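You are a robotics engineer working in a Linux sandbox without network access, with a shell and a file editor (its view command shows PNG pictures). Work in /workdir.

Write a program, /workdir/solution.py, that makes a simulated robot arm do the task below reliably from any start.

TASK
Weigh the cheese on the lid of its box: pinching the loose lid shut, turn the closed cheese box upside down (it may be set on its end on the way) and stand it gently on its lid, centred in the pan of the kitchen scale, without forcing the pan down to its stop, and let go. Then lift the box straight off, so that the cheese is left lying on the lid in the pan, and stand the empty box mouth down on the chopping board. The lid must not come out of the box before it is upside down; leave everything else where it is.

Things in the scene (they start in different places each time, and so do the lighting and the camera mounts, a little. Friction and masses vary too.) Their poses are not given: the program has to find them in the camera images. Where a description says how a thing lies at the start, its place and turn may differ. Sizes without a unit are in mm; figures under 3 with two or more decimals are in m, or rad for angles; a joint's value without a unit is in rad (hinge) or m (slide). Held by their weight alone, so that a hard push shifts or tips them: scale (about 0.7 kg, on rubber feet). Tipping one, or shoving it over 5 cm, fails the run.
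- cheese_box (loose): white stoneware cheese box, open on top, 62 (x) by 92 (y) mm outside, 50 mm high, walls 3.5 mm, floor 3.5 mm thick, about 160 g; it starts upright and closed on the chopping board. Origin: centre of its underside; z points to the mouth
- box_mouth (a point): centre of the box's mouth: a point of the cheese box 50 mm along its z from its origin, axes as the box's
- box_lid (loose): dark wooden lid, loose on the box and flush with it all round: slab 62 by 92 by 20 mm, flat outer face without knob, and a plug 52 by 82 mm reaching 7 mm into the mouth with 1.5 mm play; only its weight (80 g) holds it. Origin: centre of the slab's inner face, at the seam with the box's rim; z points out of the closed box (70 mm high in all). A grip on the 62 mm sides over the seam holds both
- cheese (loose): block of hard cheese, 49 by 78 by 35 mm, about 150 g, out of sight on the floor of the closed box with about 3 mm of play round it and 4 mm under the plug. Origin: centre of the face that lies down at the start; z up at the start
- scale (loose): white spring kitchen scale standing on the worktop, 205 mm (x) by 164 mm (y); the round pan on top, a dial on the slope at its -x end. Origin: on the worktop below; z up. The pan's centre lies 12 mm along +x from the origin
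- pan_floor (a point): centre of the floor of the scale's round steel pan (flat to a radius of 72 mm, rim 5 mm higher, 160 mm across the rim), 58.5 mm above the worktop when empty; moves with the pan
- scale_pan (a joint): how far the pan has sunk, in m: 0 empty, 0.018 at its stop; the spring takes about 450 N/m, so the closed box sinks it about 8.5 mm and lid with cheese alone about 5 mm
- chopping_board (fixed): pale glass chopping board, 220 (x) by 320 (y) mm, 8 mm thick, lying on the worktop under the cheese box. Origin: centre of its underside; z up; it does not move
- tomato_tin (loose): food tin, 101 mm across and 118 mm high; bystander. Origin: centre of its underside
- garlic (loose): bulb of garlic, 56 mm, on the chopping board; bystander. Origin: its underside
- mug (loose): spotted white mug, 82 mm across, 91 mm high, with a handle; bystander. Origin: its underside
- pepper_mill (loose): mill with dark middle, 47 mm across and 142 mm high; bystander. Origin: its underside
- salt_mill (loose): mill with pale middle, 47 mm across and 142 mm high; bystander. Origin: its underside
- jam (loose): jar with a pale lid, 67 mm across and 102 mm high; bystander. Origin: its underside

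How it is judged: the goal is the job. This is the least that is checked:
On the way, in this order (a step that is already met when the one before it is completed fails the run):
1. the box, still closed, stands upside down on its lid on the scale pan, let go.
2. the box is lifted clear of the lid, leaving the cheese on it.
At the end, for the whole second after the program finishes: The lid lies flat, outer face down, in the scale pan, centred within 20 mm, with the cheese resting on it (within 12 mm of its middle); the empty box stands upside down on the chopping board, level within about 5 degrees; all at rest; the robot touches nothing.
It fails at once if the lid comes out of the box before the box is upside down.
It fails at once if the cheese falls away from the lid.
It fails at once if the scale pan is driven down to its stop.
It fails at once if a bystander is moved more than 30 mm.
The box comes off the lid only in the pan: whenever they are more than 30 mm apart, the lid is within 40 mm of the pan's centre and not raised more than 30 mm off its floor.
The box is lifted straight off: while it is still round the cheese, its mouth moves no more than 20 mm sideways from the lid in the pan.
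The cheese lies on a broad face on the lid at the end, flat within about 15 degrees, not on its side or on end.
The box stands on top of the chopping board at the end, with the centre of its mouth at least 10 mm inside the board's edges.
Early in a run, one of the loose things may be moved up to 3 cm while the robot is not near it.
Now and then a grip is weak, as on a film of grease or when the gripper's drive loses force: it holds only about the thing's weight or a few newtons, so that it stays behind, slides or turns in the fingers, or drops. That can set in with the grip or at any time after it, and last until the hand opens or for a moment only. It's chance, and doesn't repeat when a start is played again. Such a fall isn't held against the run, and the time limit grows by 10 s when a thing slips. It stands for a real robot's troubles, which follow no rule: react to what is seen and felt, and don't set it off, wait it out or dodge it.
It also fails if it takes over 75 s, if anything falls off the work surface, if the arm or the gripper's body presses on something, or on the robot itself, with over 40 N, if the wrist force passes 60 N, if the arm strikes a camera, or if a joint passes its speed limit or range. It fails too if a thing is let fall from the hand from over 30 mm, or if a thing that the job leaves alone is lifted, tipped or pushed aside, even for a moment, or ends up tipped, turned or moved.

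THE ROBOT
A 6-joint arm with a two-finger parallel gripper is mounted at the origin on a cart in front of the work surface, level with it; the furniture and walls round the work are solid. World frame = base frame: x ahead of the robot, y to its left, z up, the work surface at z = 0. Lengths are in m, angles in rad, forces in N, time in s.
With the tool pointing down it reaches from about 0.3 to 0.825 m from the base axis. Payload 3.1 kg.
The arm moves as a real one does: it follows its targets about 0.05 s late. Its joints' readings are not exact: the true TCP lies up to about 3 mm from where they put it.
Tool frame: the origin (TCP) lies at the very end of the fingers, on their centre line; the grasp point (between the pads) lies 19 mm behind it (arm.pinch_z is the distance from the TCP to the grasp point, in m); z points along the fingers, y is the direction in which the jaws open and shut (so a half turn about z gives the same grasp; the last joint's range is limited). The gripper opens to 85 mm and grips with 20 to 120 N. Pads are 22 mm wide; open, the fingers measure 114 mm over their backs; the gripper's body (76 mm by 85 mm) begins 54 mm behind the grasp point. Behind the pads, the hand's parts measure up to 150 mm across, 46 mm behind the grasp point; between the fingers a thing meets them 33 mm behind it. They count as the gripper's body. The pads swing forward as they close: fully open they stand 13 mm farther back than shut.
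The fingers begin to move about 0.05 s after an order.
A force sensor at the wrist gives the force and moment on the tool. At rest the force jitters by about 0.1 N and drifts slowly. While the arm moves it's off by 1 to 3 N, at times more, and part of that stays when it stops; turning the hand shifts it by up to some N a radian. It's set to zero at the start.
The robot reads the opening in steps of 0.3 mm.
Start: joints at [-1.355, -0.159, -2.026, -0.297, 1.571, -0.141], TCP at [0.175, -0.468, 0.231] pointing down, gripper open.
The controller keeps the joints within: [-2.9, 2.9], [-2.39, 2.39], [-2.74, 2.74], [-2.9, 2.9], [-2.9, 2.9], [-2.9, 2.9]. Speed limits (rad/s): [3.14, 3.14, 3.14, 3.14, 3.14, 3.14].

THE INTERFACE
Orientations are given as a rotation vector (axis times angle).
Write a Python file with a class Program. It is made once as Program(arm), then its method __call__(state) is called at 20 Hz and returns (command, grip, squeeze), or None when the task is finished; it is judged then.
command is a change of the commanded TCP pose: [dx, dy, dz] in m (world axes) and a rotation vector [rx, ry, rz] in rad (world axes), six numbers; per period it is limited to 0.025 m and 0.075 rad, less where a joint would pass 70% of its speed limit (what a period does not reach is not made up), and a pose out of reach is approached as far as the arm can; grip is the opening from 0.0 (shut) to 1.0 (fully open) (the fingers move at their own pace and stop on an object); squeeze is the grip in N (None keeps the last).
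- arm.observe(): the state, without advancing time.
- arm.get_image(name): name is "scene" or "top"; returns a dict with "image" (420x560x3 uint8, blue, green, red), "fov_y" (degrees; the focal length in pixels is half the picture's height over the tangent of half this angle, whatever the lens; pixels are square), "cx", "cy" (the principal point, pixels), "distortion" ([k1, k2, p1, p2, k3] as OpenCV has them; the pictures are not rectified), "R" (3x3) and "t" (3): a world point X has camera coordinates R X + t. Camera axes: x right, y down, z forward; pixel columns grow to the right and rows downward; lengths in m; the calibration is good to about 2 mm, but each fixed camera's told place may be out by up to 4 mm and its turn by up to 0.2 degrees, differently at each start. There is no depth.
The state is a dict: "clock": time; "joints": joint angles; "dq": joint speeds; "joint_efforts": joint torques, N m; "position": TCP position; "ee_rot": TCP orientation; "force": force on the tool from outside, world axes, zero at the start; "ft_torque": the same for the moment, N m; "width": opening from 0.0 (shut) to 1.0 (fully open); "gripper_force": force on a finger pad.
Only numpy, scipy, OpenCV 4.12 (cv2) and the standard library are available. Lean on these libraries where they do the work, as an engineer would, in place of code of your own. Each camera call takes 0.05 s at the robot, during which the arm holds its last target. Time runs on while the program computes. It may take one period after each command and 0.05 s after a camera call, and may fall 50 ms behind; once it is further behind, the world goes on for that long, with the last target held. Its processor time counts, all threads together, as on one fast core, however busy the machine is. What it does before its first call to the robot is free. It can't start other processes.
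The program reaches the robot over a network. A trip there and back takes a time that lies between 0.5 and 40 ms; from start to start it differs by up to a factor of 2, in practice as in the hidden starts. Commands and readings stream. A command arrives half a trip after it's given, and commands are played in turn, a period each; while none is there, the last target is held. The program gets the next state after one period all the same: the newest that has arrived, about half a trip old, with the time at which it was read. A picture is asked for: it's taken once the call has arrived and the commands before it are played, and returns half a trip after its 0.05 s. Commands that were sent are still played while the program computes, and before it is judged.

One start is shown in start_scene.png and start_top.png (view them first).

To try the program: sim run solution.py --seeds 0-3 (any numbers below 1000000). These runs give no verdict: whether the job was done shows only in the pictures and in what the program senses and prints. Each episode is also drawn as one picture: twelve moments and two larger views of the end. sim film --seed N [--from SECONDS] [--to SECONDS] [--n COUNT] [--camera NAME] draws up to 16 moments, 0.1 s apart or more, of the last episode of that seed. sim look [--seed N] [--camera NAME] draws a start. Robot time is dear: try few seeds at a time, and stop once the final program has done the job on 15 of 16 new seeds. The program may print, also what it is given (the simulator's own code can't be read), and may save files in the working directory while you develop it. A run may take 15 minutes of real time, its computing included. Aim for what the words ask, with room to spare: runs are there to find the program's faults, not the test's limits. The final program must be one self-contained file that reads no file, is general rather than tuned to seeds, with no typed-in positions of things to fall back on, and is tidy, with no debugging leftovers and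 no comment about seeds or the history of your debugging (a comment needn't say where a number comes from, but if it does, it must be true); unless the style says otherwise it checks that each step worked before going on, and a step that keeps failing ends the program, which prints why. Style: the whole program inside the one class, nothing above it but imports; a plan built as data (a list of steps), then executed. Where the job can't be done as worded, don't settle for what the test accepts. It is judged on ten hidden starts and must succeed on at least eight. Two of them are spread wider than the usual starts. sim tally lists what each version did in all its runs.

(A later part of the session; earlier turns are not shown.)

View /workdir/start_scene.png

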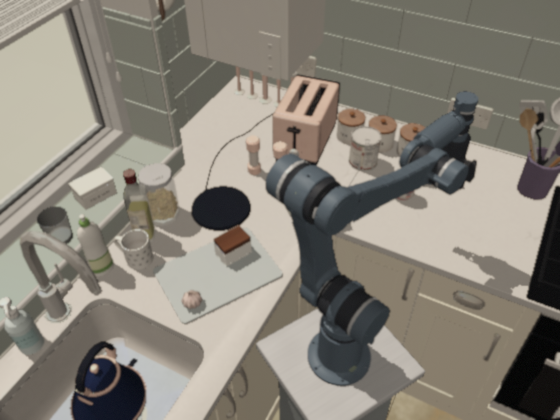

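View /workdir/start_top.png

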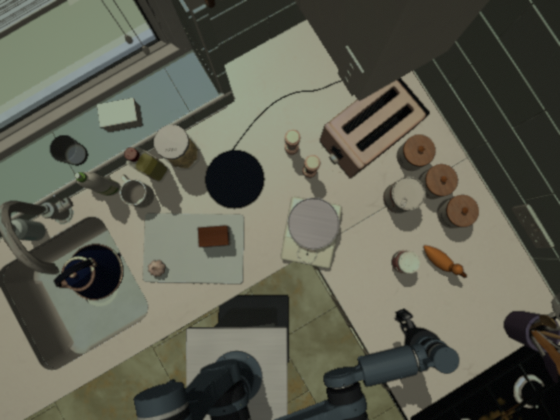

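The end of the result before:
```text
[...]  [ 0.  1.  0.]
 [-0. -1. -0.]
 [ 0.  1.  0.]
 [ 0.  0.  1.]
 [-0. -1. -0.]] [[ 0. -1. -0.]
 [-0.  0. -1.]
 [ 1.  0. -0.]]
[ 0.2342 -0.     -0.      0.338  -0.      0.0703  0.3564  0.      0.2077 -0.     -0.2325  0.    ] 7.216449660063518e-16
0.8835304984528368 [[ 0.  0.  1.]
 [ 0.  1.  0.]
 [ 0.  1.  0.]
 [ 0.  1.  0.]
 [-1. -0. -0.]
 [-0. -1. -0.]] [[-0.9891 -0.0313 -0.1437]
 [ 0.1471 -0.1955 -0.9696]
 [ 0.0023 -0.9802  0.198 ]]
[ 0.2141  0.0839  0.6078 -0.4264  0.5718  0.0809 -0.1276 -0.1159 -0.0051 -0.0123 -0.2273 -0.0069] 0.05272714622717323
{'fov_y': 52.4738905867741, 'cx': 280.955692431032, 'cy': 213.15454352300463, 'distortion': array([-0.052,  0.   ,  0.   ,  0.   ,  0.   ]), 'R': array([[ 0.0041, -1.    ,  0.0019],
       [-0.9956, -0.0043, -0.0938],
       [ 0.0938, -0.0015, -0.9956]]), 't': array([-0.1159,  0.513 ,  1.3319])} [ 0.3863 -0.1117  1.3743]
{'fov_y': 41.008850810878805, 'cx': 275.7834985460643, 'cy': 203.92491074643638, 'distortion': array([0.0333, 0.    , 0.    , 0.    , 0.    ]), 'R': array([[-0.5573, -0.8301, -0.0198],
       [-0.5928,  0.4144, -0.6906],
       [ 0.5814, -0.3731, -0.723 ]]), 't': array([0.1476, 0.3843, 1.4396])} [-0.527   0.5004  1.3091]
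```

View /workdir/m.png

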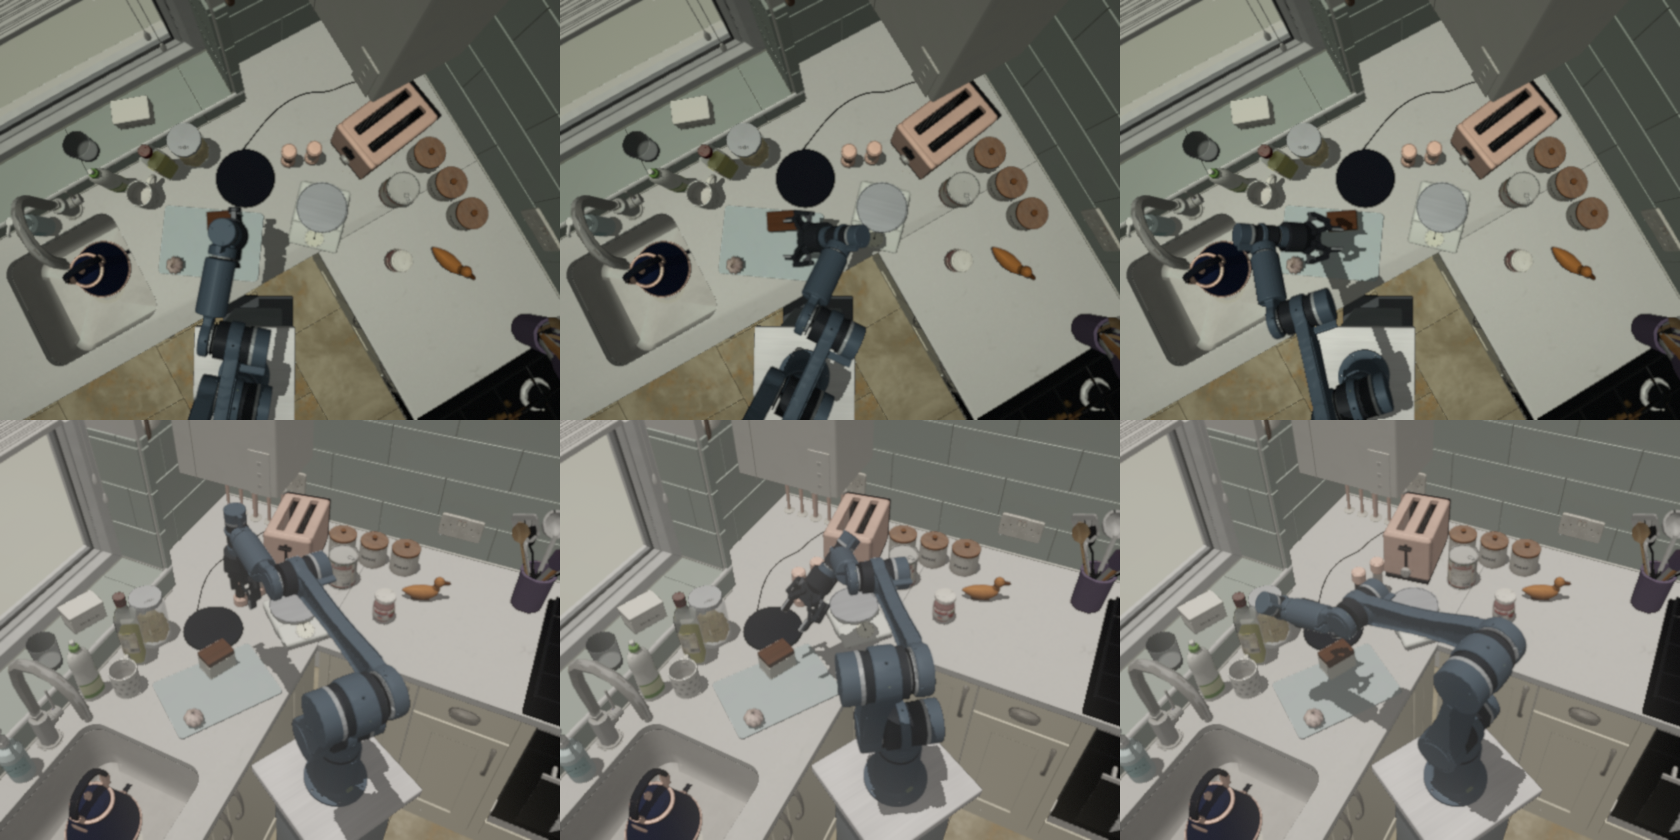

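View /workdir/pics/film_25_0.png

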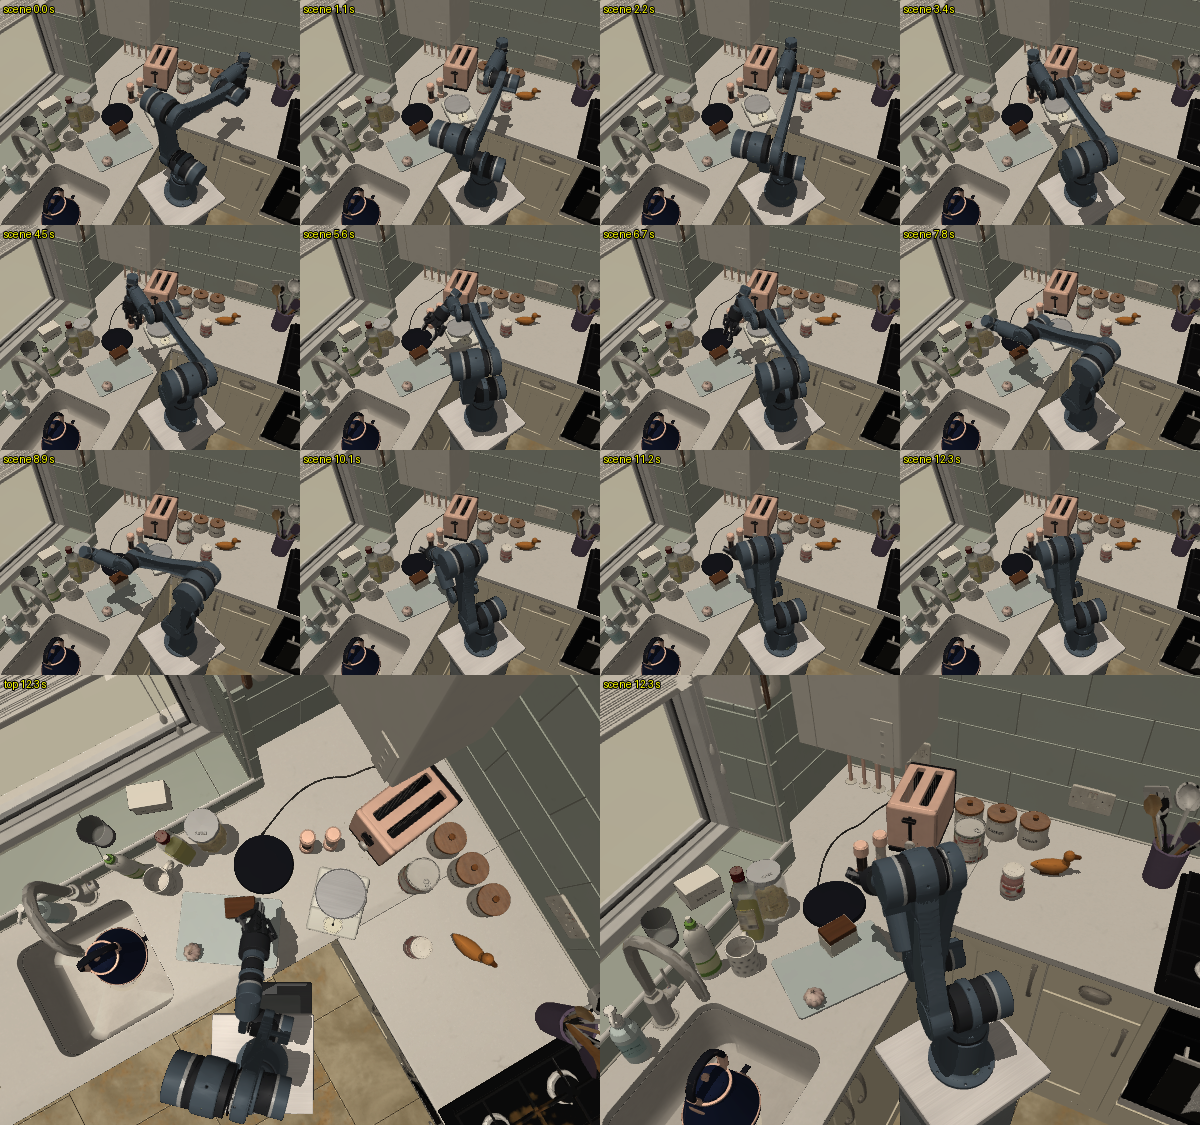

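```bash
cd /workdir; cat > common.py <<'E'
import pickle,numpy as np,cv2
np.set_printoptions(precision=4,suppress=True,linewidth=170)
ids=[1158834,1245885,1118542,1188899,1202941,1201023,1468307,1423786,1220729,1161951,1337700,1291972,1462993,1106609,1108702,1160515,1229786,1139975,1092273,1185775,1373618,1487372,1311246,1609950]
D=[pickle.load(open('data/start_%d.pkl'%i,'rb')) for i in ids]
def proj(c,P):
    f=210/np.tan(np.radians(c['fov_y'])/2);K=np.array([[f,0,c['cx']],[0,f,c['cy']],[0,0,1]])
    return cv2.projectPoints(np.asarray(P,float).reshape(-1,3),cv2.Rodrigues(np.array(c['R']))[0],np.array(c['t']),K,np.array(c['distortion']))[0].reshape(-1,2)
def rect(c,z,x0,x1,y0,y1,r):
    X,Y=np.meshgrid(np.arange(x1,x0,-r),np.arange(y1,y0,-r),indexing='ij')
    uv=proj(c,np.stack([X,Y,X*0+z],-1)).reshape(X.shape+(2,)).astype('f4')
    return cv2.remap(c['image'],uv,None,cv2.INTER_CUBIC)
E
python3 -c "
from common import *
ims=[rect(d['top'],0.008,.25,.8,-.5,.45,.002) for d in D]
cv2.imwrite('m.png',np.vstack([np.hstack(ims[i:i+4]) for i in range(0,24,4)]))
ims=[np.hstack([cv2.resize(d['top']['image'][195:265,175:255],None,fx=3,fy=3,interpolation=0),cv2.resize(d['scene']['image'][210:280,190:270],None,fx=3,fy=3,interpolation=0)]) for d in D]
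cv2.imwrite('m2.png',np.vstack([np.hstack(ims[i:i+4]) for i in range(0,24,4)]))
"
```

View /workdir/m.png

View /workdir/m2.png

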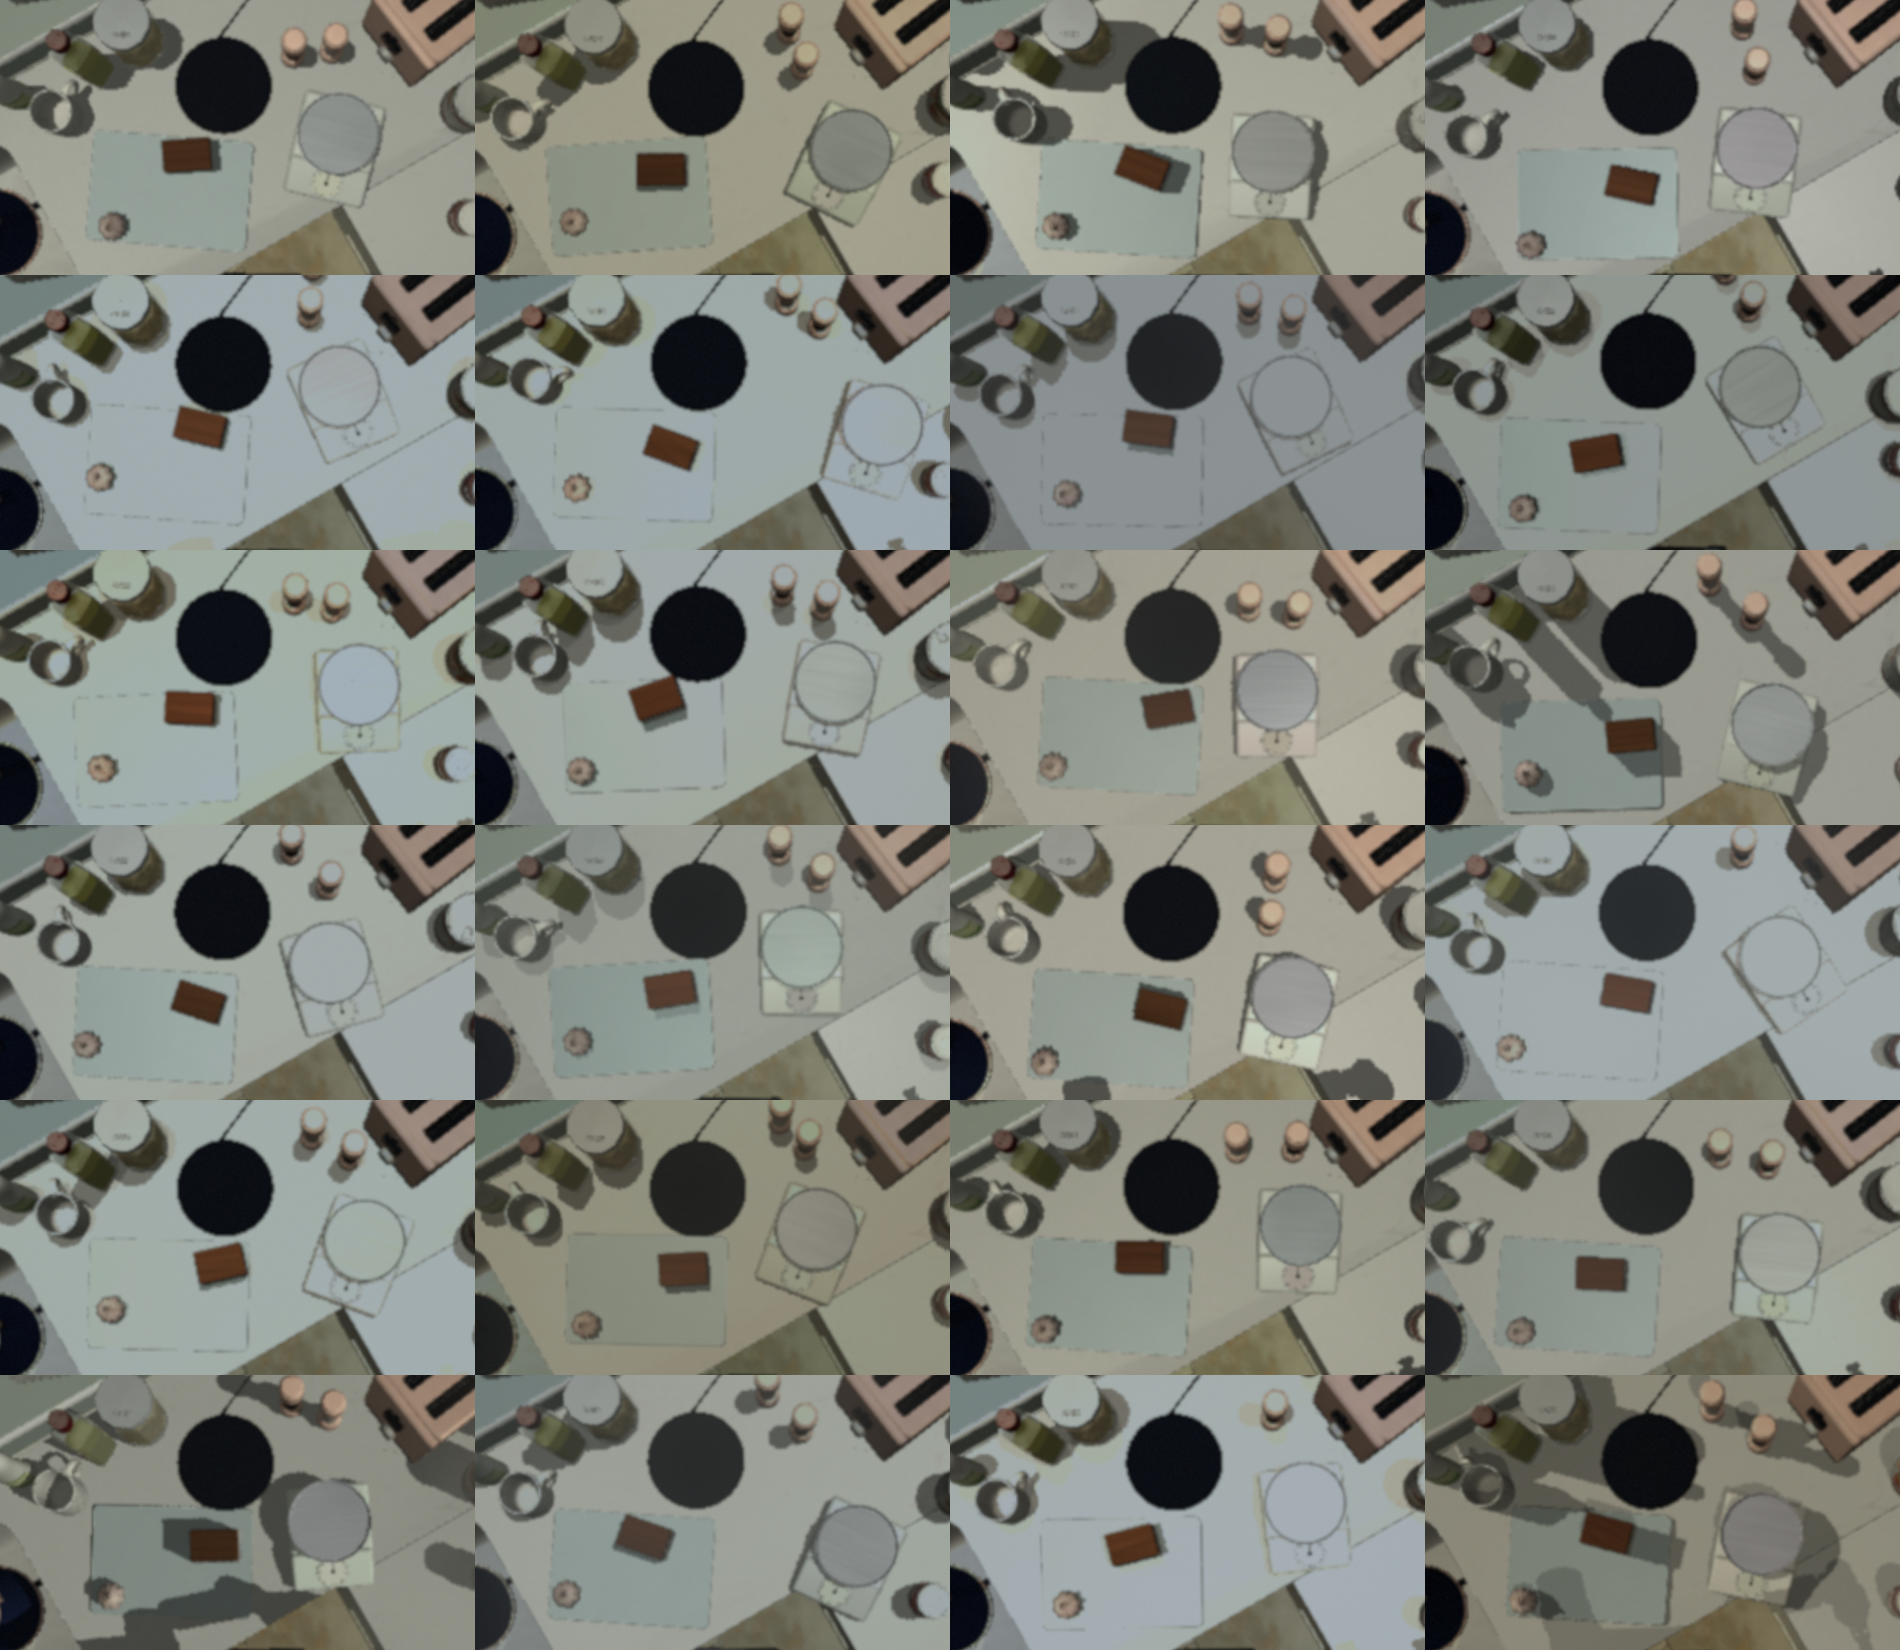

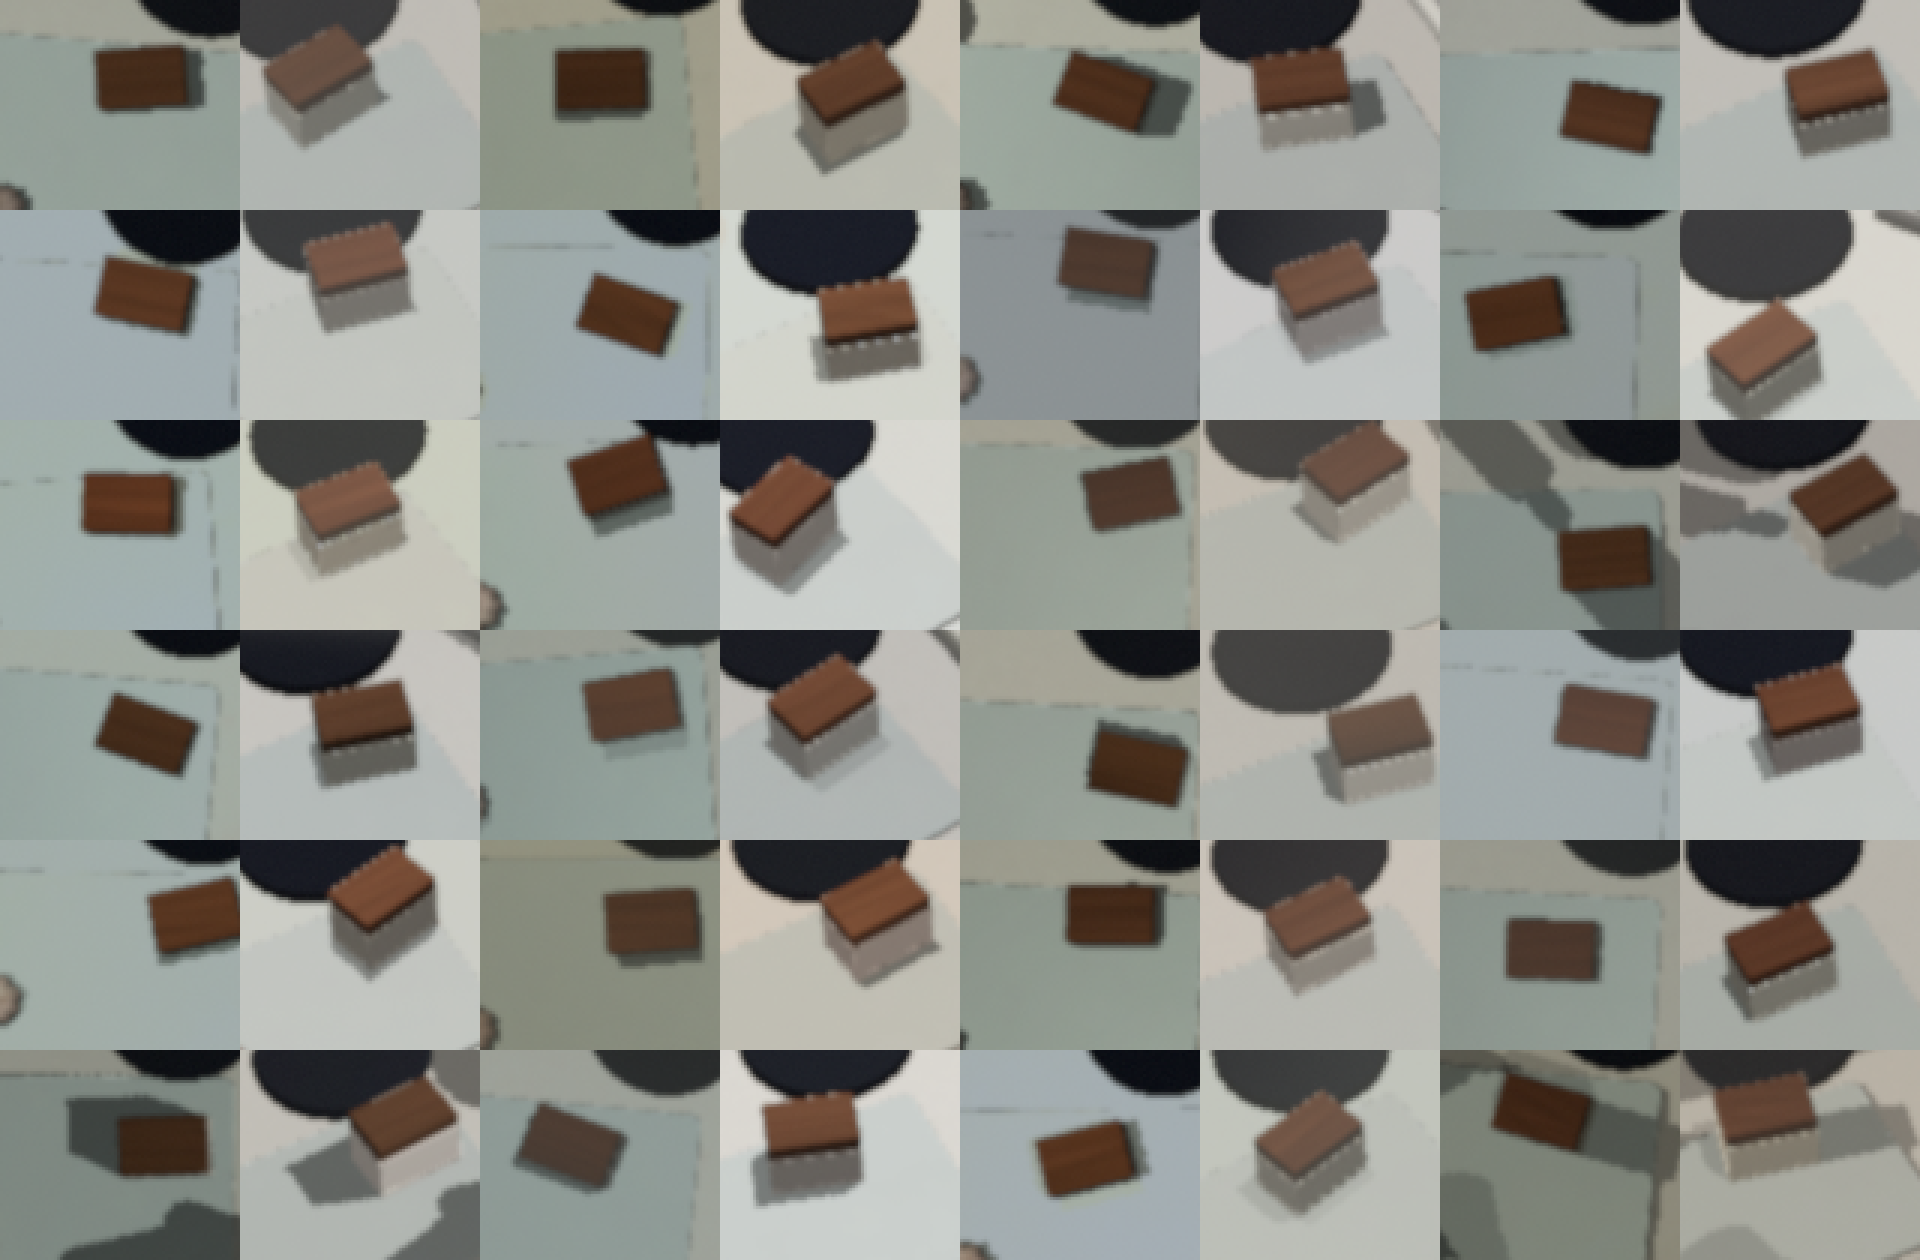

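```bash
cd /workdir; cat > vis.py <<'E'
import cv2, numpy as np
from scipy.optimize import least_squares
from scipy.spatial.transform import Rotation
class V:
    HALF = np.array([0.031, 0.046, 0.035]); SEAM=0.015
    PIXEL=0.003; VIEW=(0.15,-0.65,230,430)
    @staticmethod
    def lens(shot):
        f = shot["image"].shape[0] / 2 / np.tan(np.radians(shot["fov_y"]) / 2)
        return np.array([[f, 0, shot["cx"]], [0, f, shot["cy"]], [0, 0, 1]])
    def project(self, shot, pts):
        seen = np.asarray(pts).reshape(-1,3) @ shot["R"].T + shot["t"]
        return cv2.projectPoints(seen, np.zeros(3), np.zeros(3), self.lens(shot), shot["distortion"])[0].reshape(-1, 2)
    def plan_view(self, shot, image, centre, z, half, yaw=0.0):
        n = int(half / self.PIXEL)
        axes = Rotation.from_euler("z", yaw).as_matrix()[:, :2] * self.PIXEL
        corner = np.r_[centre, z] - axes @ [n, n]
        rays = np.c_[shot["R"] @ axes, shot["R"] @ corner + shot["t"]]
        maps = cv2.initUndistortRectifyMap(self.lens(shot), shot["distortion"], None, np.linalg.inv(rays), (2*n+1, 2*n+1), cv2.CV_32FC1)
        return cv2.remap(image, *maps, cv2.INTER_LINEAR), lambda col, row: (corner + axes @ [col, row])[:2]
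    def find_pan(self, shot, centre, half):
        grey = np.log(shot["image"].mean(2, dtype=np.float32) + 10)
        lines = cv2.morphologyEx(grey, cv2.MORPH_BLACKHAT, np.ones((5, 5)))
        view, world = self.plan_view(shot, np.minimum(lines / 0.12, 1), centre, 0.0635, half)
        r = np.hypot(*np.mgrid[-30:31, -30:31]) * self.PIXEL
        rim = np.exp(-0.5 * ((r - 0.079) / 0.002) ** 2); floor = (r > 0.055) & (r < 0.071)
        score = cv2.filter2D(view, -1, rim / rim.sum() - floor / floor.sum(), borderType=cv2.BORDER_CONSTANT)
        _, best, _, at = cv2.minMaxLoc(score)
        s2=score.copy(); cv2.circle(s2,at,10,0,-1)
        return world(*at), best, s2.max()
    def find_board(self, shot, near):
        img = np.log(shot["image"].astype(np.float32) + 10)
        res=[]
        w, l = round(0.110 / self.PIXEL), round(0.160 / self.PIXEL)
        for yaw in np.radians(np.arange(-90, 90, 2.0)):
            view, world = self.plan_view(shot, img, near, 0.008, 0.32, yaw)
            sides=[]
            for dx, span, off in ((1, (1, 2*l), w), (0, (2*w, 1), l)):
                g = np.abs(cv2.Sobel(view, -1, dx, 1 - dx, scale=1/8))
                g = np.minimum(cv2.transform(g,np.ones((1,3))/3) / 0.012, 1)
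                line = cv2.blur(g, span)
                k=(7,1) if dx else (1,7)
                line = np.maximum(line - cv2.blur(line,(15,1) if dx else (1,15)), 0.01)
                line = cv2.dilate(line,np.ones((1,3) if dx else (3,1)))
                sides += [np.roll(line, s, axis=dx) for s in (-off, off)]
            n = len(view) // 2
            score = np.prod(sides, 0)[n - l + 8:n + l - 7, n - w + 8:n + w - 7] ** .25
            _, best, _, (c, r) = cv2.minMaxLoc(score)
            res.append((best, world(c + n - w + 8, r + n - l + 8), yaw))
        b=max(res,key=lambda r:r[0]); sec=max([r[0] for r in res if abs(r[2]-b[2])>.15])
        return b+(sec,)
    def brown(self, shot):
        img = shot["image"].astype(np.float32)
        white = np.median(self.plan_view(shot, img, (0.5,0), 0, 0.2)[0].reshape(-1,3), 0)
        b,g,r = cv2.split(img/white.astype('f4'))
        return (r-g)/(r+0.1), r, (g-b)/(r+.1)
E
cat > t1.py <<'E'
from common import *; from vis import V; import time
cv2.setNumThreads(1)
v=V(); out=[]; o2=[]
for i,d in enumerate(D):
    t=time.time(); p,b,s=v.find_pan(d['top'],(0.45,0),0.6); t1=time.time()
    B=v.find_board(d['top'],(0.47,0.1)); t2=time.time()
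    print(i,p,round(b,2),round(s,2),B,round(t1-t,3),round(t2-t1,3))
    im=cv2.resize(d['top']['image'],None,fx=1.5,fy=1.5,interpolation=2)
    a=np.linspace(0,6.28,20); 
    for q in v.project(d['top'],np.c_[p[0]+.079*np.cos(a),p[1]+.079*np.sin(a),a*0+.0635]): cv2.circle(im,tuple(((q+.5)*1.5-.5).round().astype(int)),1,(0,0,255),-1)
    c,s_=np.cos(B[2]),np.sin(B[2])
    for x in(-.11,.11):
        for y in(-.16,.16):
            q=v.project(d['top'],[B[1][0]+c*x-s_*y,B[1][1]+s_*x+c*y,.008])[0]; cv2.circle(im,tuple(((q+.5)*1.5-.5).round().astype(int)),2,(0,0,255),-1)
    out.append(im[260:460,180:580])
    o2.append(np.hstack([cv2.resize(np.clip(v.brown(d[n])[0]*500,0,255).astype('u1')[sl],None,fx=2,fy=2,interpolation=0) for n,sl in(('top',np.s_[180:290,140:260]),('scene',np.s_[200:310,160:280]))]))
cv2.imwrite('m.png',np.vstack([np.hstack(out[i:i+4]) for i in range(0,24,4)]))
cv2.imwrite('m2.png',np.vstack([np.hstack(o2[i:i+4]) for i in range(0,24,4)]))
E
python3 t1.py
```

View /workdir/m.png

View /workdir/m2.png

```text
0 [ 0.525 -0.222] 0.58 0.27 (0.4891589283943176, array([0.4198, 0.1125]), np.float64(-0.06981317007977318), 0.19690574705600739) 0.021 0.112
1 [ 0.495 -0.291] 0.69 0.33 (0.5658508539199829, array([0.4098, 0.1439]), np.float64(0.06981317007977318), 0.1515113264322281) 0.015 0.119
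2 [ 0.492 -0.195] 0.53 0.33 (0.4617280066013336, array([0.4078, 0.1134]), np.float64(-0.06981317007977318), 0.21928536891937256) 0.015 0.124
3 [ 0.501 -0.21 ] 0.66 0.32 (0.5327578186988831, array([0.395, 0.109]), np.float64(0.0), 0.14937005937099457) 0.016 0.108
4 [ 0.57  -0.222] 0.78 0.37 (0.40597307682037354, array([0.423 , 0.1153]), np.float64(-0.06981317007977318), 0.1427435576915741) 0.015 0.116
5 [ 0.495 -0.351] 0.83 0.37 (0.4333103597164154, array([0.4201, 0.1318]), np.float64(-0.03490658503988659), 0.14853531122207642) 0.015 0.122
6 [ 0.549 -0.228] 0.86 0.3 (0.3650432825088501, array([0.413, 0.112]), np.float64(0.0), 0.15874029695987701) 0.016 0.107
7 [ 0.57  -0.213] 0.66 0.37 (0.4690227210521698, array([0.3934, 0.1417]), np.float64(-0.03490658503988659), 0.14314807951450348) 0.014 0.109
8 [ 0.525 -0.261] 0.8 0.37 (0.4139433801174164, array([0.4056, 0.1398]), np.float64(0.03490658503988659), 0.1390698254108429) 0.015 0.112
9 [ 0.528 -0.264] 0.86 0.35 (0.42417579889297485, array([0.4245, 0.1134]), np.float64(0.03490658503988659), 0.17229536175727844) 0.015 0.108
10 [ 0.513 -0.198] 0.65 0.32 (0.48457440733909607, array([0.4317, 0.1117]), np.float64(-0.06981317007977318), 0.16115711629390717) 0.015 0.111
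11 [ 0.444 -0.243] 0.62 0.33 (0.4653533101081848, array([0.3907, 0.1363]), np.float64(0.03490658503988659), 0.1796685755252838) 0.014 0.11
12 [ 0.519 -0.204] 0.85 0.34 (0.5000820159912109, array([0.4053, 0.1383]), np.float64(-0.03490658503988659), 0.1427709460258484) 0.015 0.108
13 [ 0.549 -0.201] 0.73 0.29 (0.5224887728691101, array([0.4162, 0.1383]), np.float64(0.06981317007977318), 0.21548187732696533) 0.015 0.111
14 [ 0.453 -0.228] 0.73 0.34 (0.48100247979164124, array([0.3939, 0.1294]), np.float64(-0.06981317007977318), 0.16748154163360596) 0.015 0.112
15 [ 0.528 -0.252] 0.8 0.3 (0.40920716524124146, array([0.4067, 0.1405]), np.float64(-0.06981317007977318), 0.13420942425727844) 0.015 0.108
16 [ 0.513 -0.27 ] 0.87 0.34 (0.3948037326335907, array([0.4135, 0.114 ]), np.float64(-0.03490658503988659), 0.2231406718492508) 0.015 0.12
17 [ 0.534 -0.225] 0.82 0.29 (0.5481336116790771, array([0.422, 0.109]), np.float64(0.0), 0.19841845333576202) 0.015 0.106
18 [ 0.54  -0.243] 0.42 0.32 (0.4922869801521301, array([0.4092, 0.1343]), np.float64(-0.06981317007977318), 0.14316952228546143) 0.015 0.11
19 [ 0.489 -0.252] 0.79 0.33 (0.5531492829322815, array([0.4101, 0.1463]), np.float64(-0.06981317007977318), 0.16492439806461334) 0.015 0.111
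20 [ 0.507 -0.201] 0.47 0.35 (0.3881547152996063, array([0.4313, 0.1104]), np.float64(-0.03490658503988659), 0.1814769059419632) 0.015 0.112
21 [ 0.456 -0.303] 0.72 0.29 (0.5417364835739136, array([0.4154, 0.1369]), np.float64(-0.06981317007977318), 0.17262400686740875) 0.015 0.113
22 [ 0.537 -0.255] 0.75 0.35 (0.3906250596046448, array([0.4065, 0.1128]), np.float64(0.03490658503988659), 0.16850678622722626) 0.015 0.111
23 [ 0.477 -0.222] 0.57 0.34 (0.35508379340171814, array([0.4238, 0.1273]), np.float64(-0.06981317007977318), 0.1788206398487091) 0.016 0.108
```

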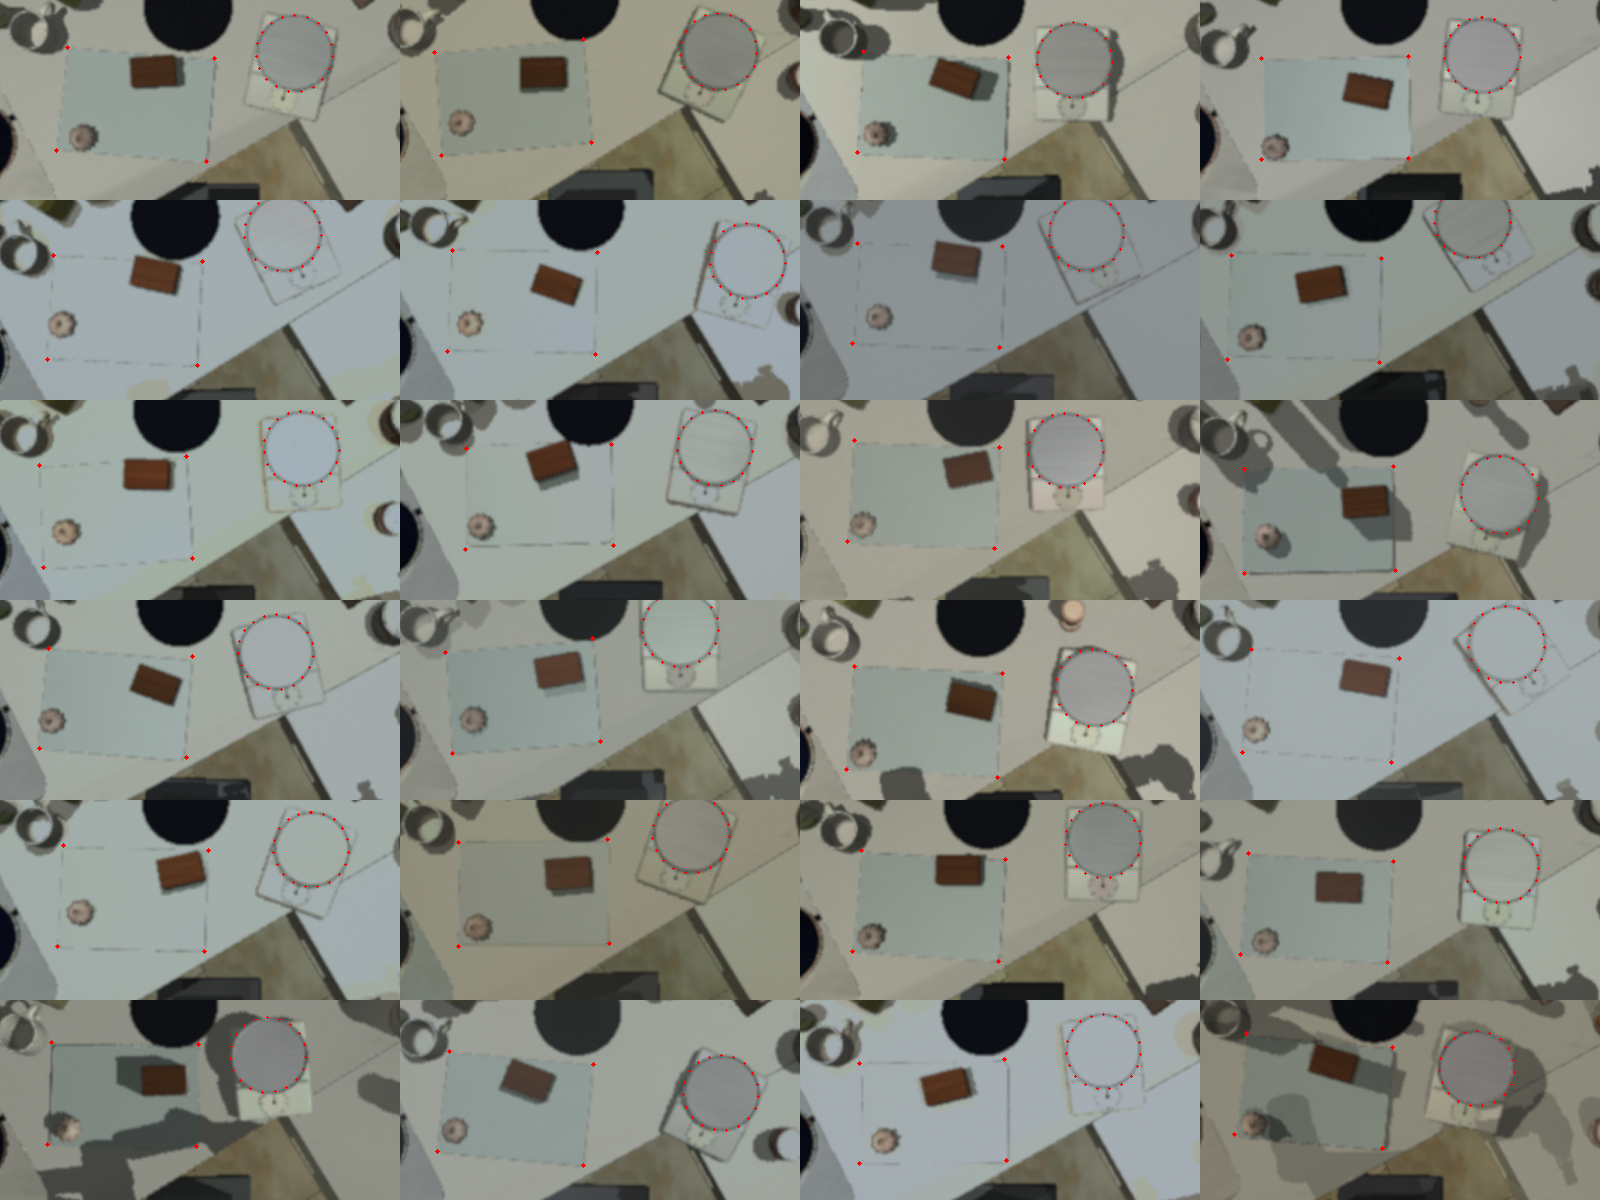

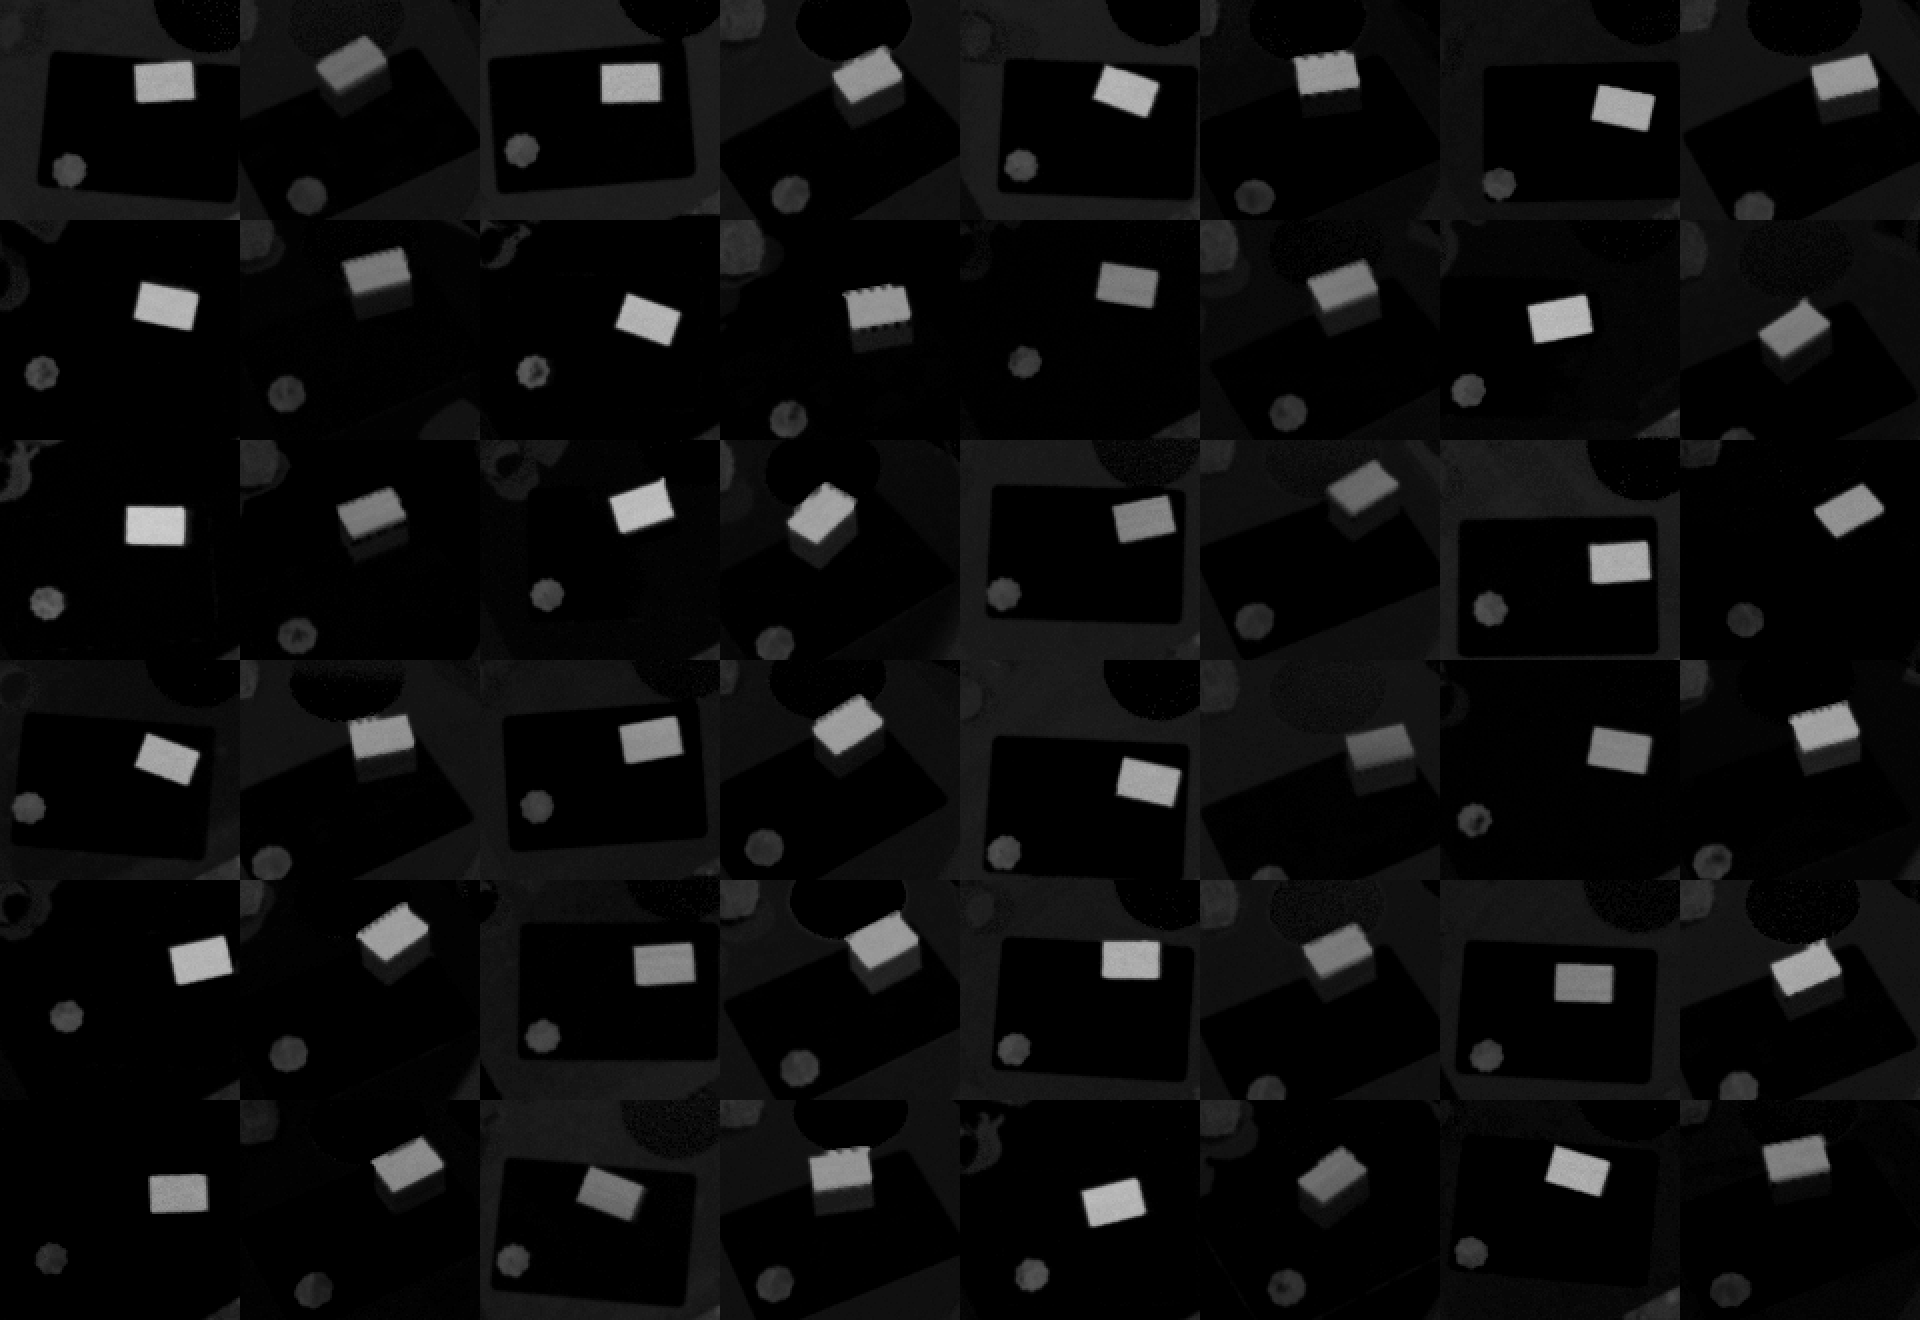

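```bash
cd /workdir; cat >> vis.py <<'E'
    def find_pan(self, shot, centre, half):
        grey = np.log(shot["image"].mean(2, dtype=np.float32) + 10)
        view, world = self.plan_view(shot, grey, centre, 0.0635, half)
        def at(radius, angle):
            shift = radius / self.PIXEL * np.array([np.cos(angle), np.sin(angle)])
            return cv2.warpAffine(view, np.c_[np.eye(2), -shift], view.shape, borderMode=cv2.BORDER_REPLICATE)
        votes=[]
        for a in np.arange(32) * np.pi / 16:
            middle, inside, rim, outside = (at(r, a) for r in (0.055, 0.069, 0.0785, 0.087))
            votes.append(np.clip((inside - rim) / 0.08, -1, 1) + np.clip((outside - rim) / 0.08, -0.3, 1) - np.minimum(np.abs(inside - middle) / 0.15, 1))
        score = cv2.GaussianBlur(np.mean(votes, 0) / 2, (0, 0), 0.6)
        _, best, _, at = cv2.minMaxLoc(score)
        s2=score.copy(); cv2.circle(s2,at,10,0,-1)
        return world(*at), best, s2.max()
E
python3 t1.py | cut -c1-32,110-
cat > probe.py <<'E'
import numpy as np, pickle
from scipy.spatial.transform import Rotation as Ro
class Program:
    def __init__(s, arm):
        s.arm=arm; s.log=[]; s.g=s.run(); s.grip=1
    def go(s,p,R,T):
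        p0,R0=s.p.copy(),s.R; n=int(T*20); rv=(R*R0.inv()).as_rotvec(); p=np.array(p)
        for i in range(1,n+1):
            u=i/n; u=u*u*(3-2*u); pn=p0+u*(p-p0); Rn=Ro.from_rotvec(u*rv)*R0
            c=np.r_[pn-s.p,(Rn*s.R.inv()).as_rotvec()]; s.p,s.R=pn,Rn
            yield c,s.grip,40
        for i in range(8): yield np.zeros(6),s.grip,40
    def touch(s):
        f0=s.st['force'][2]; rows=[]
        for i in range(80):
            s.p=s.p-[0,0,.0007]; yield np.array([0,0,-.0007,0,0,0]),s.grip,40
            rows.append([s.p[2]*1e3,s.st['position'][2]*1e3,s.st['force'][2]-f0])
            if s.st['force'][2]-f0>3: break
        for i in range(8):
            yield np.zeros(6),s.grip,40
            rows.append([s.p[2]*1e3,s.st['position'][2]*1e3,s.st['force'][2]-f0])
        print('width',s.st['width']*85,'std',np.std(np.array(rows)[:-12,2]),np.round(rows[-16:],1).tolist())
    def run(s):
        s.p=np.array(s.st['position']); s.R=Ro.from_rotvec(s.st['ee_rot'])
        D=Ro.from_matrix(np.array([[0,1,0],[1,0,0],[0,0,-1.]]))
        if (D*s.R.inv()).magnitude()>1.6: D=Ro.from_rotvec([0,0,np.pi])*D
        yield from s.go([.3,-.3,.25],s.R,1.)
        s.p=np.array(s.st['position']); s.R=Ro.from_rotvec(s.st['ee_rot'])
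        yield from s.go([.37,.08,.12],D,1.8)
        for g,z in((0,.02),(62/85,.016),(1,.01)):
            s.grip=g
            yield from s.go([.37,.08,.03],D,.8)
            yield from s.go([.37,.08,z],D,.3)
            yield from s.touch()
        yield from s.go([.37,.08,.12],D,.6)
        yield from s.go([.481,.07,.12],D,.8)
        print(D.as_matrix())
        yield from s.go([.481,.07,.035],D,.8)
        yield from s.touch()
        yield from s.go([.481,.07,.12],D,.6)
    def __call__(s, st):
        s.st=st; 
        return next(s.g,None)
E
python3 -c "
from common import *; from vis import V
v=V(); c=D[0]['top']; m,w=v.plan_view(c,v.brown(c)[0],(.47,.1),.078,.08); r,cc=np.nonzero(m>.2); print(w(cc.mean(),r.mean()))"
```

```text
0 [ 0.525 -0.222] 0.68 0.35 (0.4.19690574705600739) 0.142 0.101
1 [ 0.495 -0.294] 0.74 0.35 (0.51515113264322281) 0.109 0.097
2 [ 0.492 -0.195] 0.66 0.38 (0.4.21928536891937256) 0.101 0.103
3 [ 0.501 -0.21 ] 0.73 0.35 (0.5 0.096 0.098
4 [ 0.57  -0.225] 0.79 0.36 (0.40.1427435576915741) 0.099 0.101
5 [ 0.495 -0.354] 0.77 0.38 (0.4.14853531122207642) 0.092 0.099
6 [ 0.549 -0.228] 0.84 0.29 (0.3 0.098 0.096
7 [ 0.57  -0.216] 0.7 0.36 (0.4614314807951450348) 0.094 0.098
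8 [ 0.525 -0.261] 0.8 0.41 (0.41390698254108429) 0.096 0.103
9 [ 0.528 -0.264] 0.83 0.34 (0.4.17229536175727844) 0.098 0.108
10 [ 0.513 -0.201] 0.68 0.33 (0. 0.16115711629390717) 0.099 0.108
11 [ 0.447 -0.24 ] 0.64 0.34 (0..1796685755252838) 0.102 0.107
12 [ 0.519 -0.204] 0.81 0.36 (0.0.1427709460258484) 0.102 0.105
13 [ 0.549 -0.201] 0.77 0.3 (0.521548187732696533) 0.103 0.11
14 [ 0.453 -0.228] 0.72 0.37 (0. 0.16748154163360596) 0.105 0.104
15 [ 0.531 -0.255] 0.76 0.31 (0. 0.13420942425727844) 0.102 0.106
16 [ 0.513 -0.27 ] 0.84 0.39 (0.0.2231406718492508) 0.104 0.108
17 [ 0.534 -0.225] 0.81 0.29 (0.) 0.103 0.111
18 [ 0.543 -0.246] 0.49 0.42 (0.0.14316952228546143) 0.107 0.113
19 [ 0.489 -0.252] 0.77 0.36 (0.0.16492439806461334) 0.108 0.11
20 [ 0.507 -0.201] 0.6 0.32 (0.3.1814769059419632) 0.105 0.116
21 [ 0.456 -0.303] 0.72 0.28 (0.0.17262400686740875) 0.101 0.107
22 [ 0.537 -0.255] 0.76 0.37 (0..16850678622722626) 0.1 0.106
23 [ 0.477 -0.222] 0.69 0.37 (0. 0.1788206398487091) 0.104 0.105
[0.4853 0.067 ]
```

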